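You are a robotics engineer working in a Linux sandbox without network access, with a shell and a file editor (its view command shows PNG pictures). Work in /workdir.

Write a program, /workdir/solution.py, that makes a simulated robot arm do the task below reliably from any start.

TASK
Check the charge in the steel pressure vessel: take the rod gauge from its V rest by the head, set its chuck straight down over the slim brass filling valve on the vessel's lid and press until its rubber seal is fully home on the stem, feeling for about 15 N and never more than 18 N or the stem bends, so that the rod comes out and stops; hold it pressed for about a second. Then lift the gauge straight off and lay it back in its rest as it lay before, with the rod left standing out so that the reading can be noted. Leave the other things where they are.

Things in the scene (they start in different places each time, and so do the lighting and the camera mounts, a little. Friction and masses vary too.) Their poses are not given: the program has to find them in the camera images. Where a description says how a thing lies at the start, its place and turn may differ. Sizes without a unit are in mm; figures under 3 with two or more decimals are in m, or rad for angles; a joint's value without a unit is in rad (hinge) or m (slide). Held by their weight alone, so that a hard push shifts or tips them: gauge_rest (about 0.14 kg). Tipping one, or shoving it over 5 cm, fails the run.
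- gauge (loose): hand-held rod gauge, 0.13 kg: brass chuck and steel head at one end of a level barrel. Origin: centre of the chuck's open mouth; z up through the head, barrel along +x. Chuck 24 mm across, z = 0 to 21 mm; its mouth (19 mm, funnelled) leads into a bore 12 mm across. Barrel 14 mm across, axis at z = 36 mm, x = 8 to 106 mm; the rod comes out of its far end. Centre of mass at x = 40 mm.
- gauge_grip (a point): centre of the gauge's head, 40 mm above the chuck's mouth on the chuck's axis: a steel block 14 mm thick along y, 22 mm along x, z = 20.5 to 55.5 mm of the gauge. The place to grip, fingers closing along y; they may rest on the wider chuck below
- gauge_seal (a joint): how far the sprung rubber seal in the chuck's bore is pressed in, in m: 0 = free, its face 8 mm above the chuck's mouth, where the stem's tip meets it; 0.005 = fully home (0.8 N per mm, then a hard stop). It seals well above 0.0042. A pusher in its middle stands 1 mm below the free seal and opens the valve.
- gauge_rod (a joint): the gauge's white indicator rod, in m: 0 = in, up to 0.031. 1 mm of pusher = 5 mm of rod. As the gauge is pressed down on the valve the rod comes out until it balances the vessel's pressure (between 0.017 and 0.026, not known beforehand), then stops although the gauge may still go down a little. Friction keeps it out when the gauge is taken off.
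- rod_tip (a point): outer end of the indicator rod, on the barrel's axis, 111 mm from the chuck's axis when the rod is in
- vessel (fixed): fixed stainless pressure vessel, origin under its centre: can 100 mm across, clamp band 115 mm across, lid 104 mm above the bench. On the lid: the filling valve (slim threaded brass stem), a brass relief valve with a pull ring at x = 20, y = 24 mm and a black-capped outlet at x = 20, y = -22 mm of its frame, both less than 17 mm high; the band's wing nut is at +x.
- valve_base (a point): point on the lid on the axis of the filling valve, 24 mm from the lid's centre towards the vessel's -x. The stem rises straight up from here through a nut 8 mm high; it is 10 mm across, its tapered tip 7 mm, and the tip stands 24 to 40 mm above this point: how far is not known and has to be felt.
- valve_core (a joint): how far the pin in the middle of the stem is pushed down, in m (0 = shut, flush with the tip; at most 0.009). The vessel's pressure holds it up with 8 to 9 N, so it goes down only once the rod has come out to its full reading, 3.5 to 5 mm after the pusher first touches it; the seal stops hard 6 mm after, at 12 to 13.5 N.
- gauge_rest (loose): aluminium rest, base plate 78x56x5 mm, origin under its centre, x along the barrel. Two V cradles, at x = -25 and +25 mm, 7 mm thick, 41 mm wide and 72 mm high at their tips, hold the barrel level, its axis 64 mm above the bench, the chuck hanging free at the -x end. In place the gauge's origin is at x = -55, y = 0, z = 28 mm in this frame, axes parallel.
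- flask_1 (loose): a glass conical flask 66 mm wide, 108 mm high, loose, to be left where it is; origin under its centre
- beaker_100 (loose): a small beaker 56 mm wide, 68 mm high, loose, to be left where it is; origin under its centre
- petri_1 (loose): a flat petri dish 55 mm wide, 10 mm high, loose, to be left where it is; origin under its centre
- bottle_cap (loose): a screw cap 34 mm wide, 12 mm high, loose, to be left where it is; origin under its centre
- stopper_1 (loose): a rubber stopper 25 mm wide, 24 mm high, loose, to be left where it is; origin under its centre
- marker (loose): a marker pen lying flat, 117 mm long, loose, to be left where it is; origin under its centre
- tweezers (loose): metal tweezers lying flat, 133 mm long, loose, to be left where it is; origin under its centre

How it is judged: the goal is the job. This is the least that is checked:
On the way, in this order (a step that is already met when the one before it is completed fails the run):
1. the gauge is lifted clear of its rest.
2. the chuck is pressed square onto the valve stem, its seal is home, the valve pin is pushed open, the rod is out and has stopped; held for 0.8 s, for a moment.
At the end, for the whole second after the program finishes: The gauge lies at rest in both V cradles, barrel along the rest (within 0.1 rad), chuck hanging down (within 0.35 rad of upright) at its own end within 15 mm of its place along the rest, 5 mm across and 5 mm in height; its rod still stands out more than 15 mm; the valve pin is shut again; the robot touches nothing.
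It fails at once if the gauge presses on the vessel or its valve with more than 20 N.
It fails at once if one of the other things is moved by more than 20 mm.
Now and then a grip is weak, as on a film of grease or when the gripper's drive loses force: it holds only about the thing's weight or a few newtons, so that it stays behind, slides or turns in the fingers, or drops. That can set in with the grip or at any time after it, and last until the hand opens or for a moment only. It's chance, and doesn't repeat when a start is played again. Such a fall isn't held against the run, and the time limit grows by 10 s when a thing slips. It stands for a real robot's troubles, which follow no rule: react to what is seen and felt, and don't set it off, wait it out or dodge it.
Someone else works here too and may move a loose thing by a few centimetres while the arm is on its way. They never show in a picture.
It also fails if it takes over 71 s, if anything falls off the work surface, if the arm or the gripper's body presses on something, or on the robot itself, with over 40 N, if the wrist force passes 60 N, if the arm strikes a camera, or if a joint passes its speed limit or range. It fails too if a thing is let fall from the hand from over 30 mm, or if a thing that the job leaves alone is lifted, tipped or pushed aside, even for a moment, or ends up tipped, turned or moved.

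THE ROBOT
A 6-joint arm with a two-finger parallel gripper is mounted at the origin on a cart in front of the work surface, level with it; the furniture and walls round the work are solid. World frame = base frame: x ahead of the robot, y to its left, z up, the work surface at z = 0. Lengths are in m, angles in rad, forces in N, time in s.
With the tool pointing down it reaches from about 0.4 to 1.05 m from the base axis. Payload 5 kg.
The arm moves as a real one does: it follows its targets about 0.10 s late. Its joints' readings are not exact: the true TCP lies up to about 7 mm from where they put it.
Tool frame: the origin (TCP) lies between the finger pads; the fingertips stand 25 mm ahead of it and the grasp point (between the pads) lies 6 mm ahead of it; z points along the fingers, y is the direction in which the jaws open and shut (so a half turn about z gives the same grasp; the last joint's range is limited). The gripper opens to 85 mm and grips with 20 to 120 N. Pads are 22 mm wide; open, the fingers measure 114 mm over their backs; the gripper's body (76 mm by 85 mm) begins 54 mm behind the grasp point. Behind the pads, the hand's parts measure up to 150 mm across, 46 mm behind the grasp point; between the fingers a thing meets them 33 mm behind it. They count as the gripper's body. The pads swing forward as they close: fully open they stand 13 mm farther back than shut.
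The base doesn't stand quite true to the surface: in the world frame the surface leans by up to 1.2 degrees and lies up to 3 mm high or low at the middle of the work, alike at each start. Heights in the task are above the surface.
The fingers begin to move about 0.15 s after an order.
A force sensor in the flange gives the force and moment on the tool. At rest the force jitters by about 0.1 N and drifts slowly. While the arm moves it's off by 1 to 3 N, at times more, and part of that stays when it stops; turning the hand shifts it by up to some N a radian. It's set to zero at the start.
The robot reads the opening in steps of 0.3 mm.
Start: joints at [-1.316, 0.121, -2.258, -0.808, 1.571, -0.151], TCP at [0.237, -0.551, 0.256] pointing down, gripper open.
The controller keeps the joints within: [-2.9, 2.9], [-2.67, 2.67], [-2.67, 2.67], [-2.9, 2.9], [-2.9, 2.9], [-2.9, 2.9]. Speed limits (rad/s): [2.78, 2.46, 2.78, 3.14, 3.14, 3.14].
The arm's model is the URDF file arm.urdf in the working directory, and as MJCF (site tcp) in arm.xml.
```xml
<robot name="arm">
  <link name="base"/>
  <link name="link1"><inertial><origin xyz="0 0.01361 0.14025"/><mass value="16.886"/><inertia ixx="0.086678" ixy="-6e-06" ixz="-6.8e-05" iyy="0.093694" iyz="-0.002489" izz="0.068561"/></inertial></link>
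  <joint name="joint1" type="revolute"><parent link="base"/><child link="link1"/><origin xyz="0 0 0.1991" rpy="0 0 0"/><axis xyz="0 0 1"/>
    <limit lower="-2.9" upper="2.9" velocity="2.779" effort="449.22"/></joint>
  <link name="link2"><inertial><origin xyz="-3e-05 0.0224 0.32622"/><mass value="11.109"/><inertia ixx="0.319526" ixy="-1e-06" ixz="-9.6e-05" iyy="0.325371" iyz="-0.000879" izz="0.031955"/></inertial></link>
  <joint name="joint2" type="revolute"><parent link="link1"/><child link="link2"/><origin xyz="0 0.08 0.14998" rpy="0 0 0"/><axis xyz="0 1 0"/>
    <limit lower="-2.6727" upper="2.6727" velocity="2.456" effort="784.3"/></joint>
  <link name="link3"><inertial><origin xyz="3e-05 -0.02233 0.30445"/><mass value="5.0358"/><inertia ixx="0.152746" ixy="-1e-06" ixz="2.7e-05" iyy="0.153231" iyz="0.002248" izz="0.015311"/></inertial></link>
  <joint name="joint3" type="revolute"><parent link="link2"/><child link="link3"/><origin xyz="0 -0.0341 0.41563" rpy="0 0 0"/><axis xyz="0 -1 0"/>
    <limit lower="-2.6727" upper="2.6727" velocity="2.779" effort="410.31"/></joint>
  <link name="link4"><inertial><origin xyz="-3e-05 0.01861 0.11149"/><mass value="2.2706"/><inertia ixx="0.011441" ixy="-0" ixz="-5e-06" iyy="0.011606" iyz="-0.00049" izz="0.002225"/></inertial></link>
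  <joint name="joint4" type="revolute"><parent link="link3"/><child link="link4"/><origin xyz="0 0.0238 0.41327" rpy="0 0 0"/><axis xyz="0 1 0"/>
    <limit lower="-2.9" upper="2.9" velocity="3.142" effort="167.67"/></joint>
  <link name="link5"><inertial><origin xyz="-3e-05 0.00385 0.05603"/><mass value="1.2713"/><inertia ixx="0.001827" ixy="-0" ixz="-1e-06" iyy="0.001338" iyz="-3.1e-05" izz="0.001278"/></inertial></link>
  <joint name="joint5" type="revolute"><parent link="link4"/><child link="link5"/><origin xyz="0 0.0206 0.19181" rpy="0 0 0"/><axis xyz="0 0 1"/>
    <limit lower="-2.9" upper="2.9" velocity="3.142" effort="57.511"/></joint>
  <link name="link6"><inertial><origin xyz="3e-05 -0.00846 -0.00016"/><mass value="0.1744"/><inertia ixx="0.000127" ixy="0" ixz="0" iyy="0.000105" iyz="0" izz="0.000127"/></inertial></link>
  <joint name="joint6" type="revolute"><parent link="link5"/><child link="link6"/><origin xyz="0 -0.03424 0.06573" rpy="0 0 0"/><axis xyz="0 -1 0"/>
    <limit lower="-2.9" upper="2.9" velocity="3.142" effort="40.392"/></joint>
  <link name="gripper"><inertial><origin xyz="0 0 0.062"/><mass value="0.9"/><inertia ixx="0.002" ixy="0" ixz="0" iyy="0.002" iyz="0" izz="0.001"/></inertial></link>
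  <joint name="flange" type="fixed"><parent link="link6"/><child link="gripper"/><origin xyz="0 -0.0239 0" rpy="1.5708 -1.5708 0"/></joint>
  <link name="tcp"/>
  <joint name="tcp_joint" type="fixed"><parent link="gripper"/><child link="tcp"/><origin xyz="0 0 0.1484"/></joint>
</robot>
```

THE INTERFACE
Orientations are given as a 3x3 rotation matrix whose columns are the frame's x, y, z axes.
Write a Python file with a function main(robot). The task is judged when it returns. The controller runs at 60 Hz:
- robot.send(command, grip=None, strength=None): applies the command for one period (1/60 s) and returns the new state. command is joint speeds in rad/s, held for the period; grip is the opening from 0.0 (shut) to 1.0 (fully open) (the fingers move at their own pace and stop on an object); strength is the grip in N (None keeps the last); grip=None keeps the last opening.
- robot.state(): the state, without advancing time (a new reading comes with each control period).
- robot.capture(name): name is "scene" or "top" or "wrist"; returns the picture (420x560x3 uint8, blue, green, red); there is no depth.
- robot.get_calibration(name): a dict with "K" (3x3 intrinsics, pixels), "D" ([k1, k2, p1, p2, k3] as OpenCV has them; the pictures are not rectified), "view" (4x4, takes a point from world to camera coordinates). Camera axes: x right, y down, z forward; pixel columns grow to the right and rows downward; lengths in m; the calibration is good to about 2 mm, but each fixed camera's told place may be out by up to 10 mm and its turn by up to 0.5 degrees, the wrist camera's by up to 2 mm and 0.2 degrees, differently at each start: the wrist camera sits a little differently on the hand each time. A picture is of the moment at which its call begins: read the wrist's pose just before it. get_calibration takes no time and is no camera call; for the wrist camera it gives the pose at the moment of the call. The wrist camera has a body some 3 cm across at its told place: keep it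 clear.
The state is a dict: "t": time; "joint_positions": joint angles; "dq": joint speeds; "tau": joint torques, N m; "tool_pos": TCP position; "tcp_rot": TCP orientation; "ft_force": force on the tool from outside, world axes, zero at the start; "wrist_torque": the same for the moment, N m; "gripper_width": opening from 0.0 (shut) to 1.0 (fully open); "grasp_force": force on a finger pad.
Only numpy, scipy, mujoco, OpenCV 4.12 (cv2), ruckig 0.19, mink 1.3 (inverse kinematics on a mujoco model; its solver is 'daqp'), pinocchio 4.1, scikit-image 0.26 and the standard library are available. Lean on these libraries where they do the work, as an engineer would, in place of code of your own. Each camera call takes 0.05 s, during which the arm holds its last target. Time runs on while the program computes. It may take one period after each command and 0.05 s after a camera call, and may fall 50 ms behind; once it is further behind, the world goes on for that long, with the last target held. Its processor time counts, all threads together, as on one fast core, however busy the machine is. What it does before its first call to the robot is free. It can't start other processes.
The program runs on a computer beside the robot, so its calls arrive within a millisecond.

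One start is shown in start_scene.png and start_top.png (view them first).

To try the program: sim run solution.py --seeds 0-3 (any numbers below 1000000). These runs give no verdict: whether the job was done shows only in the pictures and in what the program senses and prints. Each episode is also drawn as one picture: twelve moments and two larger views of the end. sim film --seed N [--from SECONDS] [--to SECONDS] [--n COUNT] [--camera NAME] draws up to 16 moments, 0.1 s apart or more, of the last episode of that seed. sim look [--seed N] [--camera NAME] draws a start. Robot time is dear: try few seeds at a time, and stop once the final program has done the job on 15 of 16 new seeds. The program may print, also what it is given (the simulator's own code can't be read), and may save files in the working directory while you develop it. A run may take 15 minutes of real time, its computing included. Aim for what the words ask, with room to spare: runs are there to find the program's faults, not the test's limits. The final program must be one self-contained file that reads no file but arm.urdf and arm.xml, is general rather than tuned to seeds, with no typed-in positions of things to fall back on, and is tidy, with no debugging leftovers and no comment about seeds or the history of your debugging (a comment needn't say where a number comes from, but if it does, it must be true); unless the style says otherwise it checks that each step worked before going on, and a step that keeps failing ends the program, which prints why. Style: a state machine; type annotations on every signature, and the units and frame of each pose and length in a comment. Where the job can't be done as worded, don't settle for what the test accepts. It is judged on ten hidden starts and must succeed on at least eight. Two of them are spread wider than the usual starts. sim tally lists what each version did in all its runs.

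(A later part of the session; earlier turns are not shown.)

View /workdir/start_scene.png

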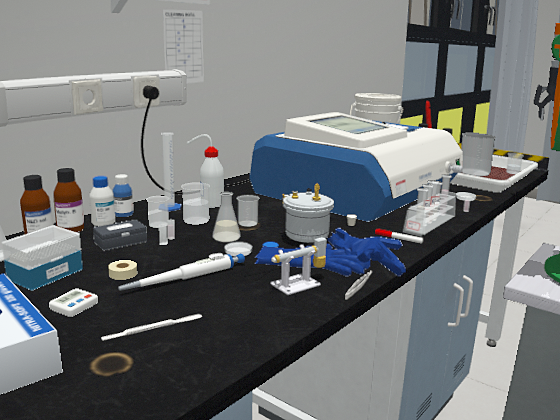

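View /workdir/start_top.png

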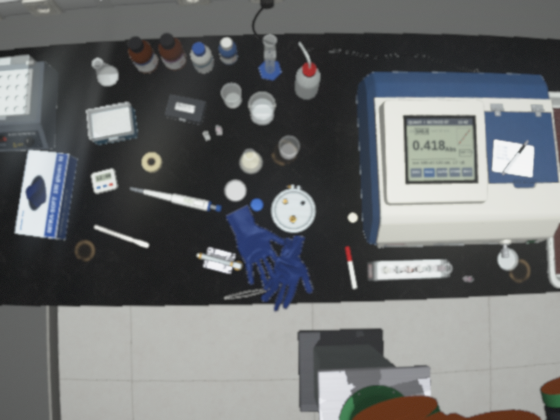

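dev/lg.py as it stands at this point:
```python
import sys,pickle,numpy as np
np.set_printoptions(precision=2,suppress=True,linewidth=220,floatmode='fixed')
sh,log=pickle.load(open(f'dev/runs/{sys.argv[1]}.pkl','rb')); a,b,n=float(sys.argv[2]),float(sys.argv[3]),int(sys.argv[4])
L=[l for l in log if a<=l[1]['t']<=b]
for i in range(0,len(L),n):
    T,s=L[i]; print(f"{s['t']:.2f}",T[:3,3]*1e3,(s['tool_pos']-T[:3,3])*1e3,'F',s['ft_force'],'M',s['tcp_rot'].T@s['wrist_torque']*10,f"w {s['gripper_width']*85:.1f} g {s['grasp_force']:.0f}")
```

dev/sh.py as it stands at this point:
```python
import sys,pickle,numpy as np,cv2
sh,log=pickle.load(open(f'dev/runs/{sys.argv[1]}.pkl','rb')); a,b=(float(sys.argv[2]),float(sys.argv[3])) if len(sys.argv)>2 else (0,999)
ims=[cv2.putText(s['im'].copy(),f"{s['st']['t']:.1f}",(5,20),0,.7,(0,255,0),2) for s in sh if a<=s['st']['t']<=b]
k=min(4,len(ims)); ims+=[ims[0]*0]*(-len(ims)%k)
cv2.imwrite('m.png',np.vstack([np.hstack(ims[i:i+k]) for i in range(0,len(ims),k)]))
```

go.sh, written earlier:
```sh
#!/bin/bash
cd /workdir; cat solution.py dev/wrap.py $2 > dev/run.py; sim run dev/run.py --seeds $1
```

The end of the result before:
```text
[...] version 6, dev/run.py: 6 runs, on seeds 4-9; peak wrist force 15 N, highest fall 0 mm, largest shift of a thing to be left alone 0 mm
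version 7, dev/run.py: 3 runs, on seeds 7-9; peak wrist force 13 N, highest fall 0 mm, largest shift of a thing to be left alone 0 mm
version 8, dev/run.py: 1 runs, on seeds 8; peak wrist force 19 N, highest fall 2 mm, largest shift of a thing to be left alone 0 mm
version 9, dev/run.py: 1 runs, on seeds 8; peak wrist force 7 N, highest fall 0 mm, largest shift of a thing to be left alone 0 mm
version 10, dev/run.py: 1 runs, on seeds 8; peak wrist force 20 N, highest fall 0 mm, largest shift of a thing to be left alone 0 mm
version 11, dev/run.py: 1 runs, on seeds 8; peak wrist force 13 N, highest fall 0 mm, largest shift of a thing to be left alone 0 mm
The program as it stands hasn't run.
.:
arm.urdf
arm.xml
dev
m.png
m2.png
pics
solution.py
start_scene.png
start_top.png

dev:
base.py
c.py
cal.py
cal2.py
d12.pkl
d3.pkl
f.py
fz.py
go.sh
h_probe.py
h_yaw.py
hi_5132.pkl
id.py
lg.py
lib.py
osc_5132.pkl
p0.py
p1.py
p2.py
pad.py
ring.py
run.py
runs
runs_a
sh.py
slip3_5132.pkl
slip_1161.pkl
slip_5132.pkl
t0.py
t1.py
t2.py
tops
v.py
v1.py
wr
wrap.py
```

```bash
cd /workdir && sed -n 318,560p solution.py
```

```bash
cd /workdir && sed -n 560,780p solution.py
```

```text
    inside = np.where(brass, 1, sample(view.solid, pixels))
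    step = (kind[:, :-8] - kind[:, 8:]) * (inside * known)[:, :-8] * known[:, 8:]
    drop = np.maximum(level[:, 2:-6] - level[:, 6:-2], 0) / (level[:, :-8] + 30)
    score = step.clip(0, 1) * drop * np.exp(-0.5 * (along[4:-4] / reach) ** 2)
    rows, peak = np.arange(len(score))[:, None], score.argmax(axis=1)[:, None]
    near = peak + np.arange(1, 7)
    slope = np.maximum(level[rows, near] - level[rows, near + 1], 0) ** 2 + 1e-6
    found = (step[rows, peak] > 0.4) & (score[rows, peak] > 0.1)
    return (slope * (along[near] + 0.25)).sum(axis=1) / slope.sum(axis=1), found[:, 0]


class Fit(NamedTuple):
    pose: Array
    support: float  # share of the outline that lies within a pixel of an edge
    brass_support: float  # the same for the edges of brass alone


def fit(shape: Shape, views: Sequence[View], guess: Array, spread: Vector) -> Fit:
    """Pull a shape's outline onto the edges in the views.

    `spread` is how far the guess may be out, along (m) and about (rad) the shape's own axes.
    """
    pose, total = guess, np.zeros(6)
    stiffness = np.diag(1 / np.square(spread))
    for reach in (8, 5, 3, 2, 2):  # px
        slopes, errors, found, brass = [], [], [], []
        for view in views:
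            line = shape.outline(view, pose)
            if not len(line.points):
                return Fit(guess, 0.0, 0.0)
            error, hit = find_edges(view, line, reach)
            in_camera = view.from_world @ pose
            seen = apply(in_camera, line.points)
            slope = np.c_[line.normals, -(line.normals * seen[:, :2]).sum(axis=1) / seen[:, 2]]
            slope = slope * view.lens[0, 0] / seen[:, 2:] @ in_camera[:3, :3]  # px per m
            shown = sample(view.known, line.pixels[None])[0] > 0.99
            slopes.append(np.c_[slope, np.cross(line.points, slope)][shown])
            errors.append(error[shown])
            found.append(hit[shown])
            brass.append(line.brass[shown])
        slopes, errors, found, brass = map(np.concatenate, (slopes, errors, found, brass))
        step = np.zeros(6)
        for _ in range(6):
            weight = found / (1 + (4 * (errors - slopes @ step) / reach) ** 2)
            step = np.linalg.solve(slopes.T @ (slopes * weight[:, None]) + stiffness,
                                   slopes.T @ (weight * errors) - stiffness @ total)
        total += step
        pose = pose @ shift(*step[:3]) @ turn(*step[3:])
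    close = found & (np.abs(errors - slopes @ step) < 1)
    return Fit(pose, close.sum() / max(len(close), 50), close[brass].sum() / max(brass.sum(), 20))


def sight_stem(view: View, guess: Array) -> Array:
    """A point (m, world frame) on the line of sight to the dark ring round the valve's pin.

    It is looked for near `guess` (m, world frame), at that height.
    """
    cell, half = 0.2 * MM, 80  # m, cells
    corner = guess - np.array([half * cell, half * cell, 0])
    score = np.zeros((2 * half + 1,) * 2, np.float32)
    for layer in (view.yellow, view.pale):
        patch = view.flatten(layer, corner, cell, score.shape)
        for direction in circle(MM / cell, 20):
            pin, ring, rim = (np.roll(patch, -np.round(radius * direction[::-1]).astype(int), (0, 1))
                              for radius in (1.3, 2.35, 3.15))  # mm
            sides = np.minimum(pin, rim)
            score += (sides - ring) / (np.maximum(sides, ring) + 15)
    place = cv2.minMaxLoc(cv2.GaussianBlur(score, (0, 0), 1.0))[3]
    return corner + cell * np.array([*place, 0])


def cross_sights(views: Sequence[View], points: Sequence[Array]) -> tuple[Array, float]:
    """Where the views' lines of sight through the points meet (m, world frame), and the worst miss (m)."""
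    across = []
    for view, point in zip(views, points):
        ray = point - inverse(view.from_world)[:3, 3]
        across.append(np.eye(3) - np.outer(ray, ray) / (ray @ ray))
    meeting = np.linalg.solve(sum(across), sum(a @ point for a, point in zip(across, points)))
    return meeting, max(np.linalg.norm(a @ (meeting - point)) for a, point in zip(across, points))


def pad_offset(view: View, tool: Array) -> Array:
    """How far the fully open pads appear from where they are (m, tool frame).

    This is the wrist camera's mounting error, found from the grey strips on the pads' sides.
    """
    x, inner, outer, tip = 10.0, 44.2, 49.7, 8.3  # mm, tool frame: the strips' mean place in pictures
    edges, inward = [], []  # mm, tool frame
    for side in (-1, 1):
        edges += [np.linspace((x, side * y, tip - 1), (x, side * y, tip - 30), 16) for y in (inner, outer)]
        edges += [np.linspace((x, side * (inner + 0.7), tip), (x, side * (outer - 0.7), tip), 16)]
        inward += [(0, 0.4 * side, 0), (0, -0.4 * side, 0), (0, 0, -0.8)]
    edges, inward = np.array(edges) * MM, np.array(inward)[:, None] * MM
    light = cv2.GaussianBlur(view.light, (0, 0), 0.7)
    best = np.zeros(3)
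    for grid in (np.arange(-6, 7) * 0.5 * MM, np.arange(-5, 6) * 0.1 * MM):
        offsets = best + np.stack(np.meshgrid(grid, grid, grid), -1).reshape(-1, 3)
        inside, outside = (sample(light, view.project(apply(tool, points.reshape(-1, 3) + offsets[:, None])))
                           for points in (edges + inward, edges - inward))
        contrast = (inside - outside).clip(-0.8, 0.8).reshape(len(offsets), 6, -1).mean(axis=2)
        # The black rubber borders the inner edges; anything may lie behind the others.
        best = offsets[np.where([1, 0, 0] * 2, contrast, np.abs(contrast)).sum(axis=1).argmax()]
    return best


def rod_reading(view: View, gauge: Array) -> float | None:
    """How far the rod stands out (m) with the gauge at this pose; None if a bright background hides it."""
    out = np.arange(-3, 36, 0.25) * MM
    axis = np.c_[0.1127 + out, 0 * out, 0 * out + 0.036]  # m, gauge frame: where its end appears
    dark = cv2.blur(sample(view.solid, view.project(apply(gauge, axis))[None]), (5, 1))[0] < 0.3
    return float(out[dark.argmax()]) if dark.any() else None


# ---------------------------------------------------------------- the arm

class Pace(NamedTuple):
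    speed: float  # m/s
    acceleration: float  # m/s^2
    jerk: float  # m/s^3


FAST = Pace(0.7, 1.1, 4.0)
BRISK = Pace(0.3, 0.6, 2.5)
GENTLE = Pace(0.07, 0.2, 1.0)
CREEP = Pace(0.004, 0.05, 0.5)

FULL_OPENING = 0.085  # m
JOINT_SPEEDS = np.array([2.78, 2.46, 2.78, 3.14, 3.14, 3.14])  # rad/s, the limits


class Arm:
    """Moves the tool along straight lines and keeps the latest readings."""

    def __init__(self, robot: Any) -> None:
        self.robot = robot
        self.kinematics = mink.Configuration(mujoco.MjModel.from_xml_path("arm.xml"))
        self.task = mink.FrameTask("tcp", "site", position_cost=1.0, orientation_cost=0.3)
        self.limits = [mink.ConfigurationLimit(self.kinematics.model, min_distance_from_limits=0.05)]
        self.state = robot.state()
        self.kinematics.update(np.array(self.state["joint_positions"]))
        self.target = self.pose  # pose: where the tool was last told to be
        self.opening, self.strength = FULL_OPENING, 20.0  # m, N: as last ordered
        self.force = np.zeros(3)  # N, world frame, lightly smoothed
        self.camera_error = np.zeros(3)  # m, tool frame: how far off the wrist camera sees things
        self.faltered = False  # whether the grip has been weak since this was last cleared

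    @property
    def pose(self) -> Array:
        """The tool's pose by the joints' readings."""
        pose = shift(*self.state["tool_pos"])
        pose[:3, :3] = self.state["tcp_rot"]
        return pose

    @property
    def width(self) -> float:
        """The gap between the pads (m)."""
        return self.state["gripper_width"] * FULL_OPENING

    @property
    def weak(self) -> bool:
        """Whether the pads press clearly less than ordered."""
        return self.state["grasp_force"] < 0.85 * self.strength

    @property
    def time(self) -> float:
        return self.state["t"]

    def send(self, speeds: Array) -> None:
        """Order joint speeds (rad/s) for one control period."""
        self.kinematics.integrate_inplace(speeds, PERIOD)
        self.state = self.robot.send(speeds, grip=self.opening / FULL_OPENING, strength=self.strength)
        self.force = self.force + 0.4 * (np.array(self.state["ft_force"]) - self.force)
        self.faltered = self.faltered or self.weak

    def step(self, target: Array) -> None:
        """Steer the tool towards a pose for one control period."""
        self.target = target
        self.task.set_target(mink.SE3.from_matrix(target))
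        speeds = mink.solve_ik(self.kinematics, [self.task], PERIOD, "daqp", limits=self.limits)
        self.send(speeds / max(1.0, np.max(np.abs(speeds) / JOINT_SPEEDS) / 0.7))

    def hold(self, duration: float) -> Array:
        """Stay put for `duration` (s); returns the mean force meanwhile (N, world frame)."""
        forces = []
        for _ in range(round(duration / PERIOD)):
            self.step(self.target)
            forces.append(self.state["ft_force"])
        return np.mean(forces, axis=0)

    def move(self, goal: Array, pace: Pace, stop: Callable[[], bool] | None = None) -> bool:
        """Move the tool straight to a pose; False if `stop` ended the move early."""
        start = self.target
        spin = Rotation.from_matrix(goal[:3, :3] @ start[:3, :3].T).as_rotvec()  # rad, world frame
        path = goal[:3, 3] - start[:3, 3]  # m, world frame
        length = max(np.linalg.norm(path), 0.15 * np.linalg.norm(spin), 1e-5)  # m; turning counts too
        plan, profile = ruckig.InputParameter(1), ruckig.Trajectory(1)
        plan.target_position = [length]
        plan.max_velocity, plan.max_acceleration, plan.max_jerk = ([limit] for limit in pace)
        ruckig.Ruckig(1).calculate(plan, profile)
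        for moment in np.arange(PERIOD, profile.duration + PERIOD, PERIOD):
            share = profile.at_time(min(moment, profile.duration))[0][0] / length
            self.step(placed(turn(*(share * spin)) @ start, start[:3, 3] + share * path))
            if stop is not None and stop():
                self.step(placed(self.target, self.pose[:3, 3]))  # take back the target's lead
                return False
        return True

    def pushed(self, limit: float) -> Callable[[], bool]:
        """A test for whether the force has changed from its present value by over `limit` (N)."""
        start = self.force
        return lambda: bool(np.linalg.norm(self.force - start) > limit)

    def let_off(self) -> None:
        """Ease a downward push by turning the shoulder alone back a little.

        The shoulder has the most friction: unless it leads, the wrist at first presses harder.
        """
        for _ in range(15):
            self.send(np.array([0, -0.008, 0, 0, 0, 0]))
        self.target = self.kinematics.get_transform_frame_to_world("tcp", "site").as_matrix()

    def set_fingers(self, opening: float) -> None:
        """Ease the fingers to an opening (m) and wait until they have stopped."""
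        for gap in np.linspace(self.width, opening, 25):
            self.opening = gap
            self.step(self.target)
        for _ in range(20):
            before = self.width
            self.hold(0.15)
            if abs(self.width - before) < 0.2 * MM:
                break

    def look(self, camera: str = "wrist") -> View:
        """Take a picture; `pose` then is the tool's pose at the moment of the picture."""
        self.state = self.robot.state()
        calibration = dict(self.robot.get_calibration(camera))
        if camera == "wrist":
            calibration["view"] = calibration["view"] @ shift(*(self.pose[:3, :3] @ self.camera_error))
        return View(self.robot.capture(camera), calibration)


# ---------------------------------------------------------------- the job
```

```text

FLIP = turn(np.pi, 0, 0)  # a level frame turned to point down, x kept
# Pose of the tool in the gauge's frame. The fingertips stand just over the chuck's shoulder,
# which keeps the gauge from turning or sliding far if the grip weakens.
GRIP = shift(0, 0, 0.0485) @ FLIP
HEAD = np.array([0, 0, 0.040])  # m, gauge frame
APPROACH_OPENING = 0.028  # m; narrow, as the vessel may stand close by
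GRIP_FORCE = 80.0  # N
PIVOT_FORCE = 20.0  # N: a grip in which a cradle can turn the gauge
MAX_TILT = 0.35  # rad: how far the hand may lean to make up for a gauge that has turned in it
SWING_HEIGHT = 0.36  # m, world frame: the tool, well over all that stands on the bench
CLEAR_HEIGHT = 0.16  # m, world frame: over the vessel's stem and the glassware
PRESS_FORCE = 15.0  # N
PRESS_LIMIT = 17.3  # N: let off at once above this
HOLD_TIME = 1.1  # s
# Depths are m, gauge frame: how far the stem's tip is above the chuck's mouth.
FEEL_DEPTH = 0.0055  # in the funnel, short of the pusher
TOUCH_DEPTH = 0.007  # at the pusher
HOME_DEPTH = 0.013  # with the seal on its hard stop
FUNNEL_SLOPE = 0.6  # m of sideways play lost per m of depth
TRIES = 5  # how often a state may be entered


class Failure(Exception):
    """The job can't go on; the message says why."""


class State(Enum):
    SURVEY = auto()
    FIND_VALVE = auto()
    FIND_GAUGE = auto()
    GRASP = auto()
    LIFT = auto()
    CARRY = auto()
    CENTRE = auto()
    PRESS = auto()
    WITHDRAW = auto()
    FIND_REST = auto()
    LAY = auto()
    INSPECT = auto()
    RECOVER = auto()
    DONE = auto()


class Job:
    """The state machine: each state is a method that checks its own work and names the next state."""

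    def __init__(self, robot: Any) -> None:
        self.arm = Arm(robot)
        self.vessel = np.eye(4)  # pose
        self.rest = np.eye(4)  # pose; its z axis also gives the stem's direction, as both stand on the bench
        self.gauge = np.eye(4)  # pose, as last seen lying
        self.seat: Array | None = None  # pose of the gauge in the rest's frame, as it first lay
        self.held = inverse(GRIP)  # pose of the gauge in the tool's frame
        self.held_as_seen = self.held  # the same by one picture alone, to compare later pictures with
        self.slips = 0  # in the present grip
        self.tip = np.zeros(3)  # m, world frame: the tip of the valve's stem
        self.tip_felt = False  # whether the tip's height has been corrected by touch
        self.tare = np.zeros(3)  # N, world frame: the force reading with the chuck free over the stem
        self.aims: deque[Array] = deque(maxlen=8)  # m, gauge frame: the tip as aimed, over the arm's lag
        self.pressed = False  # whether a reading has been taken

    def run(self) -> None:
        visits = dict.fromkeys(State, 0)
        state = State.SURVEY
        while state is not State.DONE:
            visits[state] += 1
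            if visits[state] > TRIES:
                raise Failure(f"step {state.name} was tried {TRIES} times")
            state = getattr(self, state.name.lower())()

    def say(self, message: str) -> None:
        print(f"{self.arm.time:5.1f} s  {message}")

    # ------------------------------------------------------------ moving about

    def tool_for(self, gauge: Array) -> Array:
        """The tool's pose that puts the held gauge at this pose."""
        return gauge @ inverse(self.held)

    def travel(self, goal: Array) -> None:
        """Rise clear of the things on the bench, then go to over a tool pose, no lower than that."""
        arm = self.arm
        ends = apply(self.held, [(0, 0, 0), (0.142, 0, 0.036)])  # m, tool frame: mouth, rod fully out
        height = CLEAR_HEIGHT + ends[:, 2].max()  # m, world frame
        if arm.target[2, 3] < height - 5 * MM:
            arm.move(at_height(arm.target, height), BRISK)
        arm.move(at_height(goal, max(goal[2, 3], height)), BRISK)

    def steady_look(self) -> View:
        self.arm.hold(0.2)
        return self.arm.look()

    # ------------------------------------------------------------ seeing the gauge and its rest

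    def see_gauge(self, view: View, reach: float) -> bool:
        """Find the gauge, lying as in its rest, within `reach` (m) of where it last lay."""
        guess, _ = search(view, GAUGE_PROBES, self.gauge[:2, 3], reach, 2 * MM)
        guess = at_height(guess, self.gauge[2, 3])
        for _ in range(2):
            seen = fit(GAUGE, [view], guess, (0.01, 0.01, 0.005, 0.03, 0.01, 0.1))
            guess = seen.pose
        if seen.brass_support > 0.5:
            self.gauge = seen.pose
        return seen.brass_support > 0.5

    def see_rest(self, view: View, gauge: Array) -> bool:
        """Find the rest near where it last stood, in a view partly blocked by the gauge at this pose."""
        view.hide(GAUGE, gauge)
        grid = np.arange(-30, 31) * 2 * MM
        moved = match(REST, view, [self.rest @ turn(0, 0, angle) for angle in np.arange(-5, 6) * 0.08],
                      np.array([[x, y, 0] for x in grid for y in grid]))
        same, other = (fit(REST, [view], guess, (5 * MM, 5 * MM, 0.3 * MM, 0.002, 0.002, 0.05))
                       for guess in (self.rest, moved))
        seen = other if other.support > same.support + 0.1 else same
        if seen.support > 0.2:
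            self.rest = seen.pose
        return seen.support > 0.2

    def see_in_hand(self, view: View, guess: Array) -> Fit:
        """The gauge's pose in the tool's frame, near a guess in that frame, in the view just taken."""
        tool = self.arm.pose
        seen = fit(GAUGE, [view], tool @ guess, (3 * MM, 3 * MM, 3 * MM, 0.001, 0.03, 0.01))
        return seen._replace(pose=inverse(tool) @ seen.pose)

    def check_hold(self) -> bool:
        """Whether the grip has stayed firm and the gauge still sits in the hand as it did."""
        seen = self.see_in_hand(self.arm.look(), self.held)
        distance, angle = apart(seen.pose, self.held_as_seen)
        return not self.arm.faltered and seen.brass_support > 0.3 and distance < 2 * MM and angle < 0.035

    def see_slip(self) -> bool:
        """Measure anew how the gauge sits in the hand after a slip; False if it isn't there."""
        arm = self.arm
        view = arm.look()
        turned = [arm.pose @ inverse(GRIP) @ shift(*HEAD) @ turn(0, angle, 0) @ shift(*-HEAD)
                  for angle in np.arange(-0.1, 1.7, 0.06)]
        slid = np.array([[x, 0, z] for x in range(-12, 13) for z in range(-4, 21)]) * MM  # m, tool frame
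        guess = inverse(arm.pose) @ match(GAUGE, view, turned, slid @ arm.pose[:3, :3].T)
        seen = self.see_in_hand(view, self.see_in_hand(view, guess).pose)
        if arm.width < 8 * MM or seen.brass_support < 0.25:
            return False
        self.held = self.held_as_seen = seen.pose
        self.slips += 1
        arm.faltered = False
        if self.tip_felt:  # the new pose is only seen, not felt: expect the hard stop a little early
            self.tip = self.tip + 0.8 * MM * self.rest[:3, 2]
        self.say(f"the gauge slipped; it now droops by {self.droop():.2f} rad in the hand")
        return True

    def droop(self) -> float:
        """How far the barrel points below square to the fingers (rad)."""
        return float(np.arctan2(self.held[2, 0], self.held[0, 0]))

    # ------------------------------------------------------------ working on the stem

    def over_stem(self, depth: float) -> Array:
        """The tool's pose that has the stem's tip `depth` (m) inside the chuck, on its axis."""
        return self.tool_for(placed(self.rest, self.tip) @ shift(0, 0, -depth))

    def stem(self) -> Array:
        """Where the stem's tip is (m, gauge frame); z is its depth in the chuck."""
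        return apply(inverse(self.arm.pose @ self.held), self.tip)

    def load(self) -> Array:
        """The stem's force on the gauge (N, gauge frame); z is the push."""
        return (self.arm.force - self.tare) @ self.rest[:3, :3]

    def nudge(self, velocity: Vector) -> None:
        """Move the stem's tip through the chuck at this velocity (m/s, gauge frame) for one period."""
        self.arm.step(shift(*(-PERIOD * self.rest[:3, :3] @ velocity)) @ self.arm.target)

    def steer(self, velocity: Vector) -> None:
        """Like `nudge`, but slowly makes up what the arm falls short through joint friction."""
        self.aims.append(self.aims[-1] + PERIOD * np.asarray(velocity))
        self.nudge(velocity + 1.5 * (self.aims[0] - self.stem()))

    def steer_to(self, goal: Array, speed: float, stop: Callable[[], bool]) -> bool:
        """Steer the tip to a point (m, gauge frame) at `speed` (m/s); False if `stop` ended it early."""
        way = goal - self.aims[-1]
        periods = int(np.linalg.norm(way) / speed / PERIOD) + 1
        for _ in range(periods):
            self.steer(way / periods / PERIOD)
            if stop():
                return False
        return True

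    def slide(self, speed: float) -> None:
        """Go down the stem at `speed` (m/s) for one period, giving way to sideways force."""
        side = self.load()[:2]
        self.nudge([*(-0.8 * MM * side * max(1 - 0.5 / (np.linalg.norm(side) + 1e-6), 0)), speed])

    def square(self) -> bool:
        """Whether the chuck's axis lies along the stem."""
        return bool((self.arm.pose @ self.held)[:3, 2] @ self.rest[:3, 2] > np.cos(0.045))

    def regrip_on_stem(self) -> bool:
        """Deal with a grip that faltered during the press; False if the press must start over."""
        arm = self.arm
        arm.hold(0.3)
        if arm.weak:
            self.say("the grip stays weak: gripping anew, the chuck trapped between stem and fingertips")
            arm.let_off()
            arm.set_fingers(0.018)
            arm.set_fingers(0.0)
        return self.see_slip() and self.square()

    # ------------------------------------------------------------ the states

    def survey(self) -> State:
        """Find the vessel and the gauge roughly, from above, and swing the hand over the bench."""
        arm = self.arm
        arm.camera_error = arm.camera_error + pad_offset(arm.look(), arm.pose)
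        view = arm.look("top")
        camera = inverse(view.from_world)
        middle = camera[:3, 3] - camera[:3, 2] * camera[2, 3] / camera[2, 2]  # m, world: the view's centre
        self.vessel, vessel_score = search(view, VESSEL_PROBES, middle, 0.45, 3 * MM)
        gauge, gauge_score = search(view, GAUGE_PROBES, middle, 0.45, 3 * MM)
        if vessel_score < 0.55 or gauge_score < 0.7:
            self.say("the vessel or the gauge doesn't show in the top picture")
            return State.SURVEY
```

```bash
cd /workdir && sed -i 's/seen.support > 0.2/seen.support > 0.3/' solution.py && dev/go.sh 15,33,63
```

```text
seed 15: stopped at 11.15 s: the arm or the gripper's body pressed on something with over 40 N (gripper body on vessel_c3) (11.15 s, 0.23 s of it while the program computed)
  peaks (forces smoothed over 0.04 s; joint_speed as a share of its limit): {'wrist_N': 44.79, 'joint_speed': 0.62}
  printed:
    tag 8577
      3.4 s     [survey] [ 0.6 -1.8 -0.9]
      6.0 s     [find_valve] [515.1 267.  137.9]
      9.9 s     [find_gauge] [433.4, 272.9, 23.5, 1.1, 0.2, 85.0][-52.0, 0.2, 28.0, 0.3, -0.5, -0.0]
seed 33: ran (57.04 s, 1.66 s of it while the program computed)
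  peaks (forces smoothed over 0.04 s; joint_speed as a share of its limit): {'wrist_N': 13.08, 'joint_speed': 0.68}
  printed:
    tag 5979
      3.5 s     [survey] [2.1 0.1 1.1]
      6.2 s     [find_valve] [466.1 331.4 130.1]
     10.3 s     [find_gauge] [520.0, 73.8, 24.4, 1.3, 0.6, 94.0][-55.3, 0.1, 29.0, 0.4, 0.5, 0.1]
     12.5 s     [grasp] [0.0, 0.1, 49.1, 0.0, 0.0, -0.2]
     13.3 s  the gauge stayed behind or turned: setting it down to grip it anew
     20.5 s     [find_gauge] [520.2, 73.9, 24.4, 1.7, 0.6, 93.9][-55.2, 0.3, 29.0, 0.7, 0.5, 0.0]
     22.6 s     [grasp] [-0.0, 0.1, 49.1, 0.0, -0.0, -0.2]
     33.6 s     [centre] [466.9 330.5 130.1]
     40.9 s  seal home, held at 14.6 N (at most 14.8 N)
     40.9 s     [press] [-0.28  0.32 13.52]
     46.5 s     [find_rest] [516.4, 129.2, -4.6, 1.0, 0.0, 94.0]
     55.2 s  gauge back within 0.7 mm of its place; the rod stands out 20 mm
     55.2 s     [inspect] [516.5, 128.8, -4.4, 0.9, 0.0, 94.1][0.2, -0.5, 0.5, -0.5, 0.3, -0.1]
seed 63: ran (46.61 s, 1.44 s of it while the program computed)
  peaks (forces smoothed over 0.04 s; joint_speed as a share of its limit): {'wrist_N': 14.15, 'joint_speed': 0.61}
  printed:
    tag 1046
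      3.4 s     [survey] [-0.2 -1.1  1.5]
      6.2 s     [find_valve] [533.  283.7 130.2]
     10.2 s     [find_gauge] [512.6, 70.4, 25.0, 1.3, 0.7, 82.5][-52.4, 0.3, 29.1, 0.5, 0.5, 0.0]
     12.4 s     [grasp] [-0.3, 0.2, 49.2, 0.0, -0.1, -0.4]
     23.1 s     [centre] [533.7 282.9 130.1]
     30.6 s  seal home, held at 16.4 N (at most 16.6 N)
     30.6 s     [press] [-0.7   0.89 13.59]
     36.3 s     [find_rest] [519.5, 122.9, -4.3, 0.8, 0.1, 82.7]
     44.9 s  gauge back within 1.0 mm of its place; the rod stands out 20 mm
     44.9 s     [inspect] [519.7, 122.6, -4.2, 0.8, 0.1, 82.8][0.6, -0.6, 0.5, -0.5, 0.3, 0.1]
seed 15 drawn, picture: /workdir/pics/film_25_15.png
seed 33 drawn, picture: /workdir/pics/film_25_33.png
seed 63 drawn, picture: /workdir/pics/film_25_63.png
3 run
```

View /workdir/pics/film_25_15.png

```bash
cd /workdir && ls dev/runs; python dev/lg.py 8577 10.2 11.3 2; python dev/sh.py 8577
```

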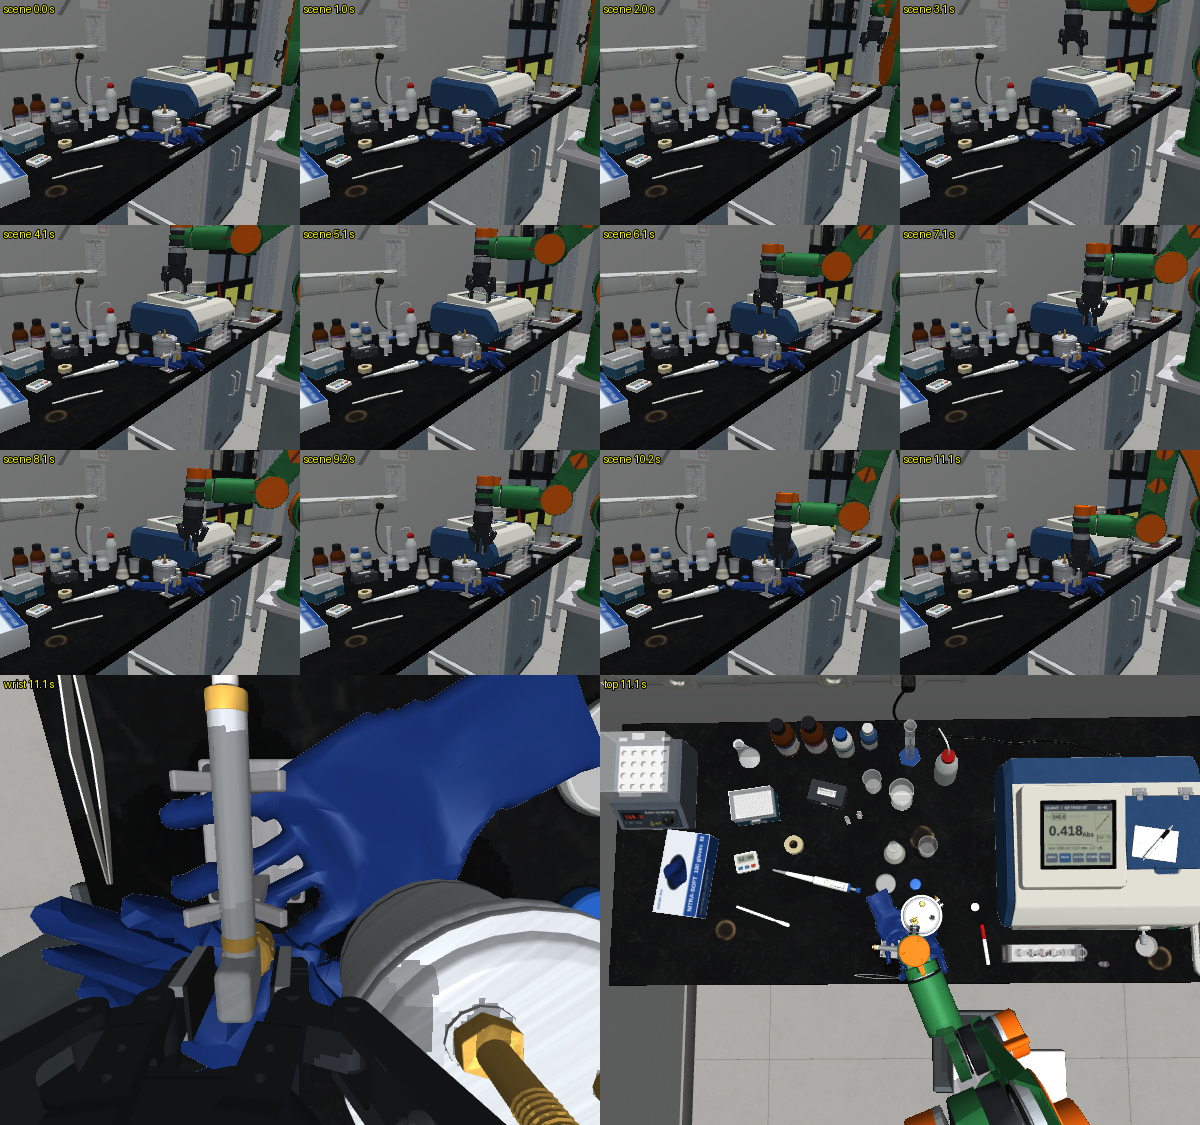

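```text
0672.pkl
0907.pkl
1046.pkl
1161.pkl
4638.pkl
5132.pkl
5897.pkl
5979.pkl
6858.pkl
7358.pkl
7796.pkl
8575.pkl
8577.pkl
10.21 [434.10 272.43 120.63] [0.67 0.46 2.20] F [-2.17 -2.30  0.55] M [-0.23  0.67 -0.84] w 27.9 g 0
10.24 [434.10 272.44 119.96] [0.52 0.38 2.39] F [-2.22 -2.10  1.02] M [-0.29  0.71 -0.91] w 27.9 g 0
10.28 [434.11 272.45 119.07] [0.47 0.32 2.89] F [-2.18 -2.36  0.87] M [-0.24  0.68 -0.90] w 27.9 g 0
10.31 [434.11 272.46 117.96] [0.50 0.33 3.57] F [-2.51 -2.27  0.68] M [-0.31  0.73 -0.88] w 27.9 g 0
10.34 [434.12 272.48 116.63] [0.57 0.37 4.41] F [-2.42 -2.14  0.43] M [-0.27  0.71 -0.99] w 27.9 g 0
10.38 [434.12 272.50 115.07] [0.67 0.38 5.25] F [-2.50 -2.42  1.05] M [-0.35  0.72 -0.94] w 27.9 g 0
10.41 [434.13 272.52 113.30] [0.83 0.41 6.12] F [-2.45 -2.61  0.53] M [-0.44  0.62 -0.90] w 27.9 g 0
10.44 [434.14 272.54 111.34] [0.95 0.45 6.89] F [-2.50 -2.34  0.93] M [-0.35  0.75 -0.97] w 27.9 g 0
10.47 [434.15 272.57 109.24] [0.98 0.43 7.43] F [-2.22 -2.45  1.51] M [-0.31  0.79 -0.87] w 27.9 g 0
10.51 [434.15 272.59 107.02] [1.03 0.41 7.83] F [-2.40 -2.75  2.22] M [-0.40  0.97 -1.00] w 27.9 g 0
10.54 [434.16 272.62 104.73] [0.92 0.39 7.90] F [-2.60 -2.42  1.31] M [-0.37  0.79 -0.85] w 27.9 g 0
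10.57 [434.17 272.65 102.41] [0.77 0.37 7.80] F [-2.19 -2.49  1.75] M [-0.28  0.75 -0.93] w 27.9 g 0
10.61 [434.18 272.68 100.07] [0.61 0.38 7.50] F [-2.53 -2.22  1.45] M [-0.39  0.94 -0.86] w 27.9 g 0
10.64 [434.19 272.71  97.74] [0.36 0.29 7.07] F [-2.11 -2.16  0.43] M [-0.35  0.85 -0.85] w 27.9 g 0
10.68 [434.20 272.74  95.41] [0.13 0.18 6.56] F [-2.16 -2.77  0.27] M [-0.34  0.84 -0.93] w 27.9 g 0
10.71 [434.21 272.76  93.07] [-0.08  0.09  6.08] F [-1.72 -2.70  0.74] M [-0.34  0.79 -0.84] w 27.9 g 0
10.74 [434.22 272.79  90.74] [-0.27 -0.02  5.69] F [-2.25 -2.87  0.53] M [-0.44  0.74 -0.89] w 27.9 g 0
10.78 [434.22 272.82  88.42] [-0.34 -0.10  5.45] F [-2.32 -2.47  0.58] M [-0.43  0.73 -0.86] w 27.9 g 0
10.81 [434.23 272.85  86.14] [-0.40 -0.14  5.30] F [-1.89 -2.41  0.68] M [-0.49  0.65 -0.98] w 27.9 g 0
10.84 [434.24 272.88  83.94] [-0.32 -0.15  5.27] F [-2.06 -2.38  1.51] M [-0.39  0.88 -1.02] w 27.9 g 0
10.88 [434.25 272.90  81.86] [-0.25 -0.10  5.20] F [-2.04 -2.63  0.58] M [-0.47  0.81 -0.93] w 27.9 g 0
10.91 [434.26 272.93  79.94] [-0.15 -0.09  5.05] F [-2.44 -2.41  0.32] M [-0.52  0.81 -1.02] w 27.9 g 0
10.94 [434.26 272.95  78.21] [-0.08 -0.08  4.76] F [-2.50 -2.60  0.82] M [-0.47  0.88 -1.02] w 27.9 g 0
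10.97 [434.27 272.97  76.70] [ 0.03 -0.04  4.35] F [-3.23 -2.33  0.29] M [-0.52  0.89 -1.09] w 27.9 g 0
11.01 [434.27 272.98  75.41] [0.10 0.00 3.83] F [-2.24 -1.94  0.41] M [-0.49  0.91 -0.99] w 27.9 g 0
11.04 [434.28 272.99  74.34] [0.07 0.00 3.16] F [-2.32 -2.20  0.38] M [-0.58  0.87 -1.13] w 27.9 g 0
11.07 [434.28 273.00  73.49] [ 0.02 -0.03  2.38] F [-2.56 -2.01  0.55] M [-0.41  0.85 -0.95] w 27.9 g 0
11.11 [434.28 273.01  72.87] [ 0.01 -0.03  1.71] F [-2.62 -2.43  0.69] M [-0.49  0.90 -0.95] w 27.9 g 0
11.14 [434.53 273.09  74.31] [ 0.43  0.25 -0.02] F [-30.90   4.58  70.91] M [16.45 -2.35  1.55] w 27.9 g 2
```

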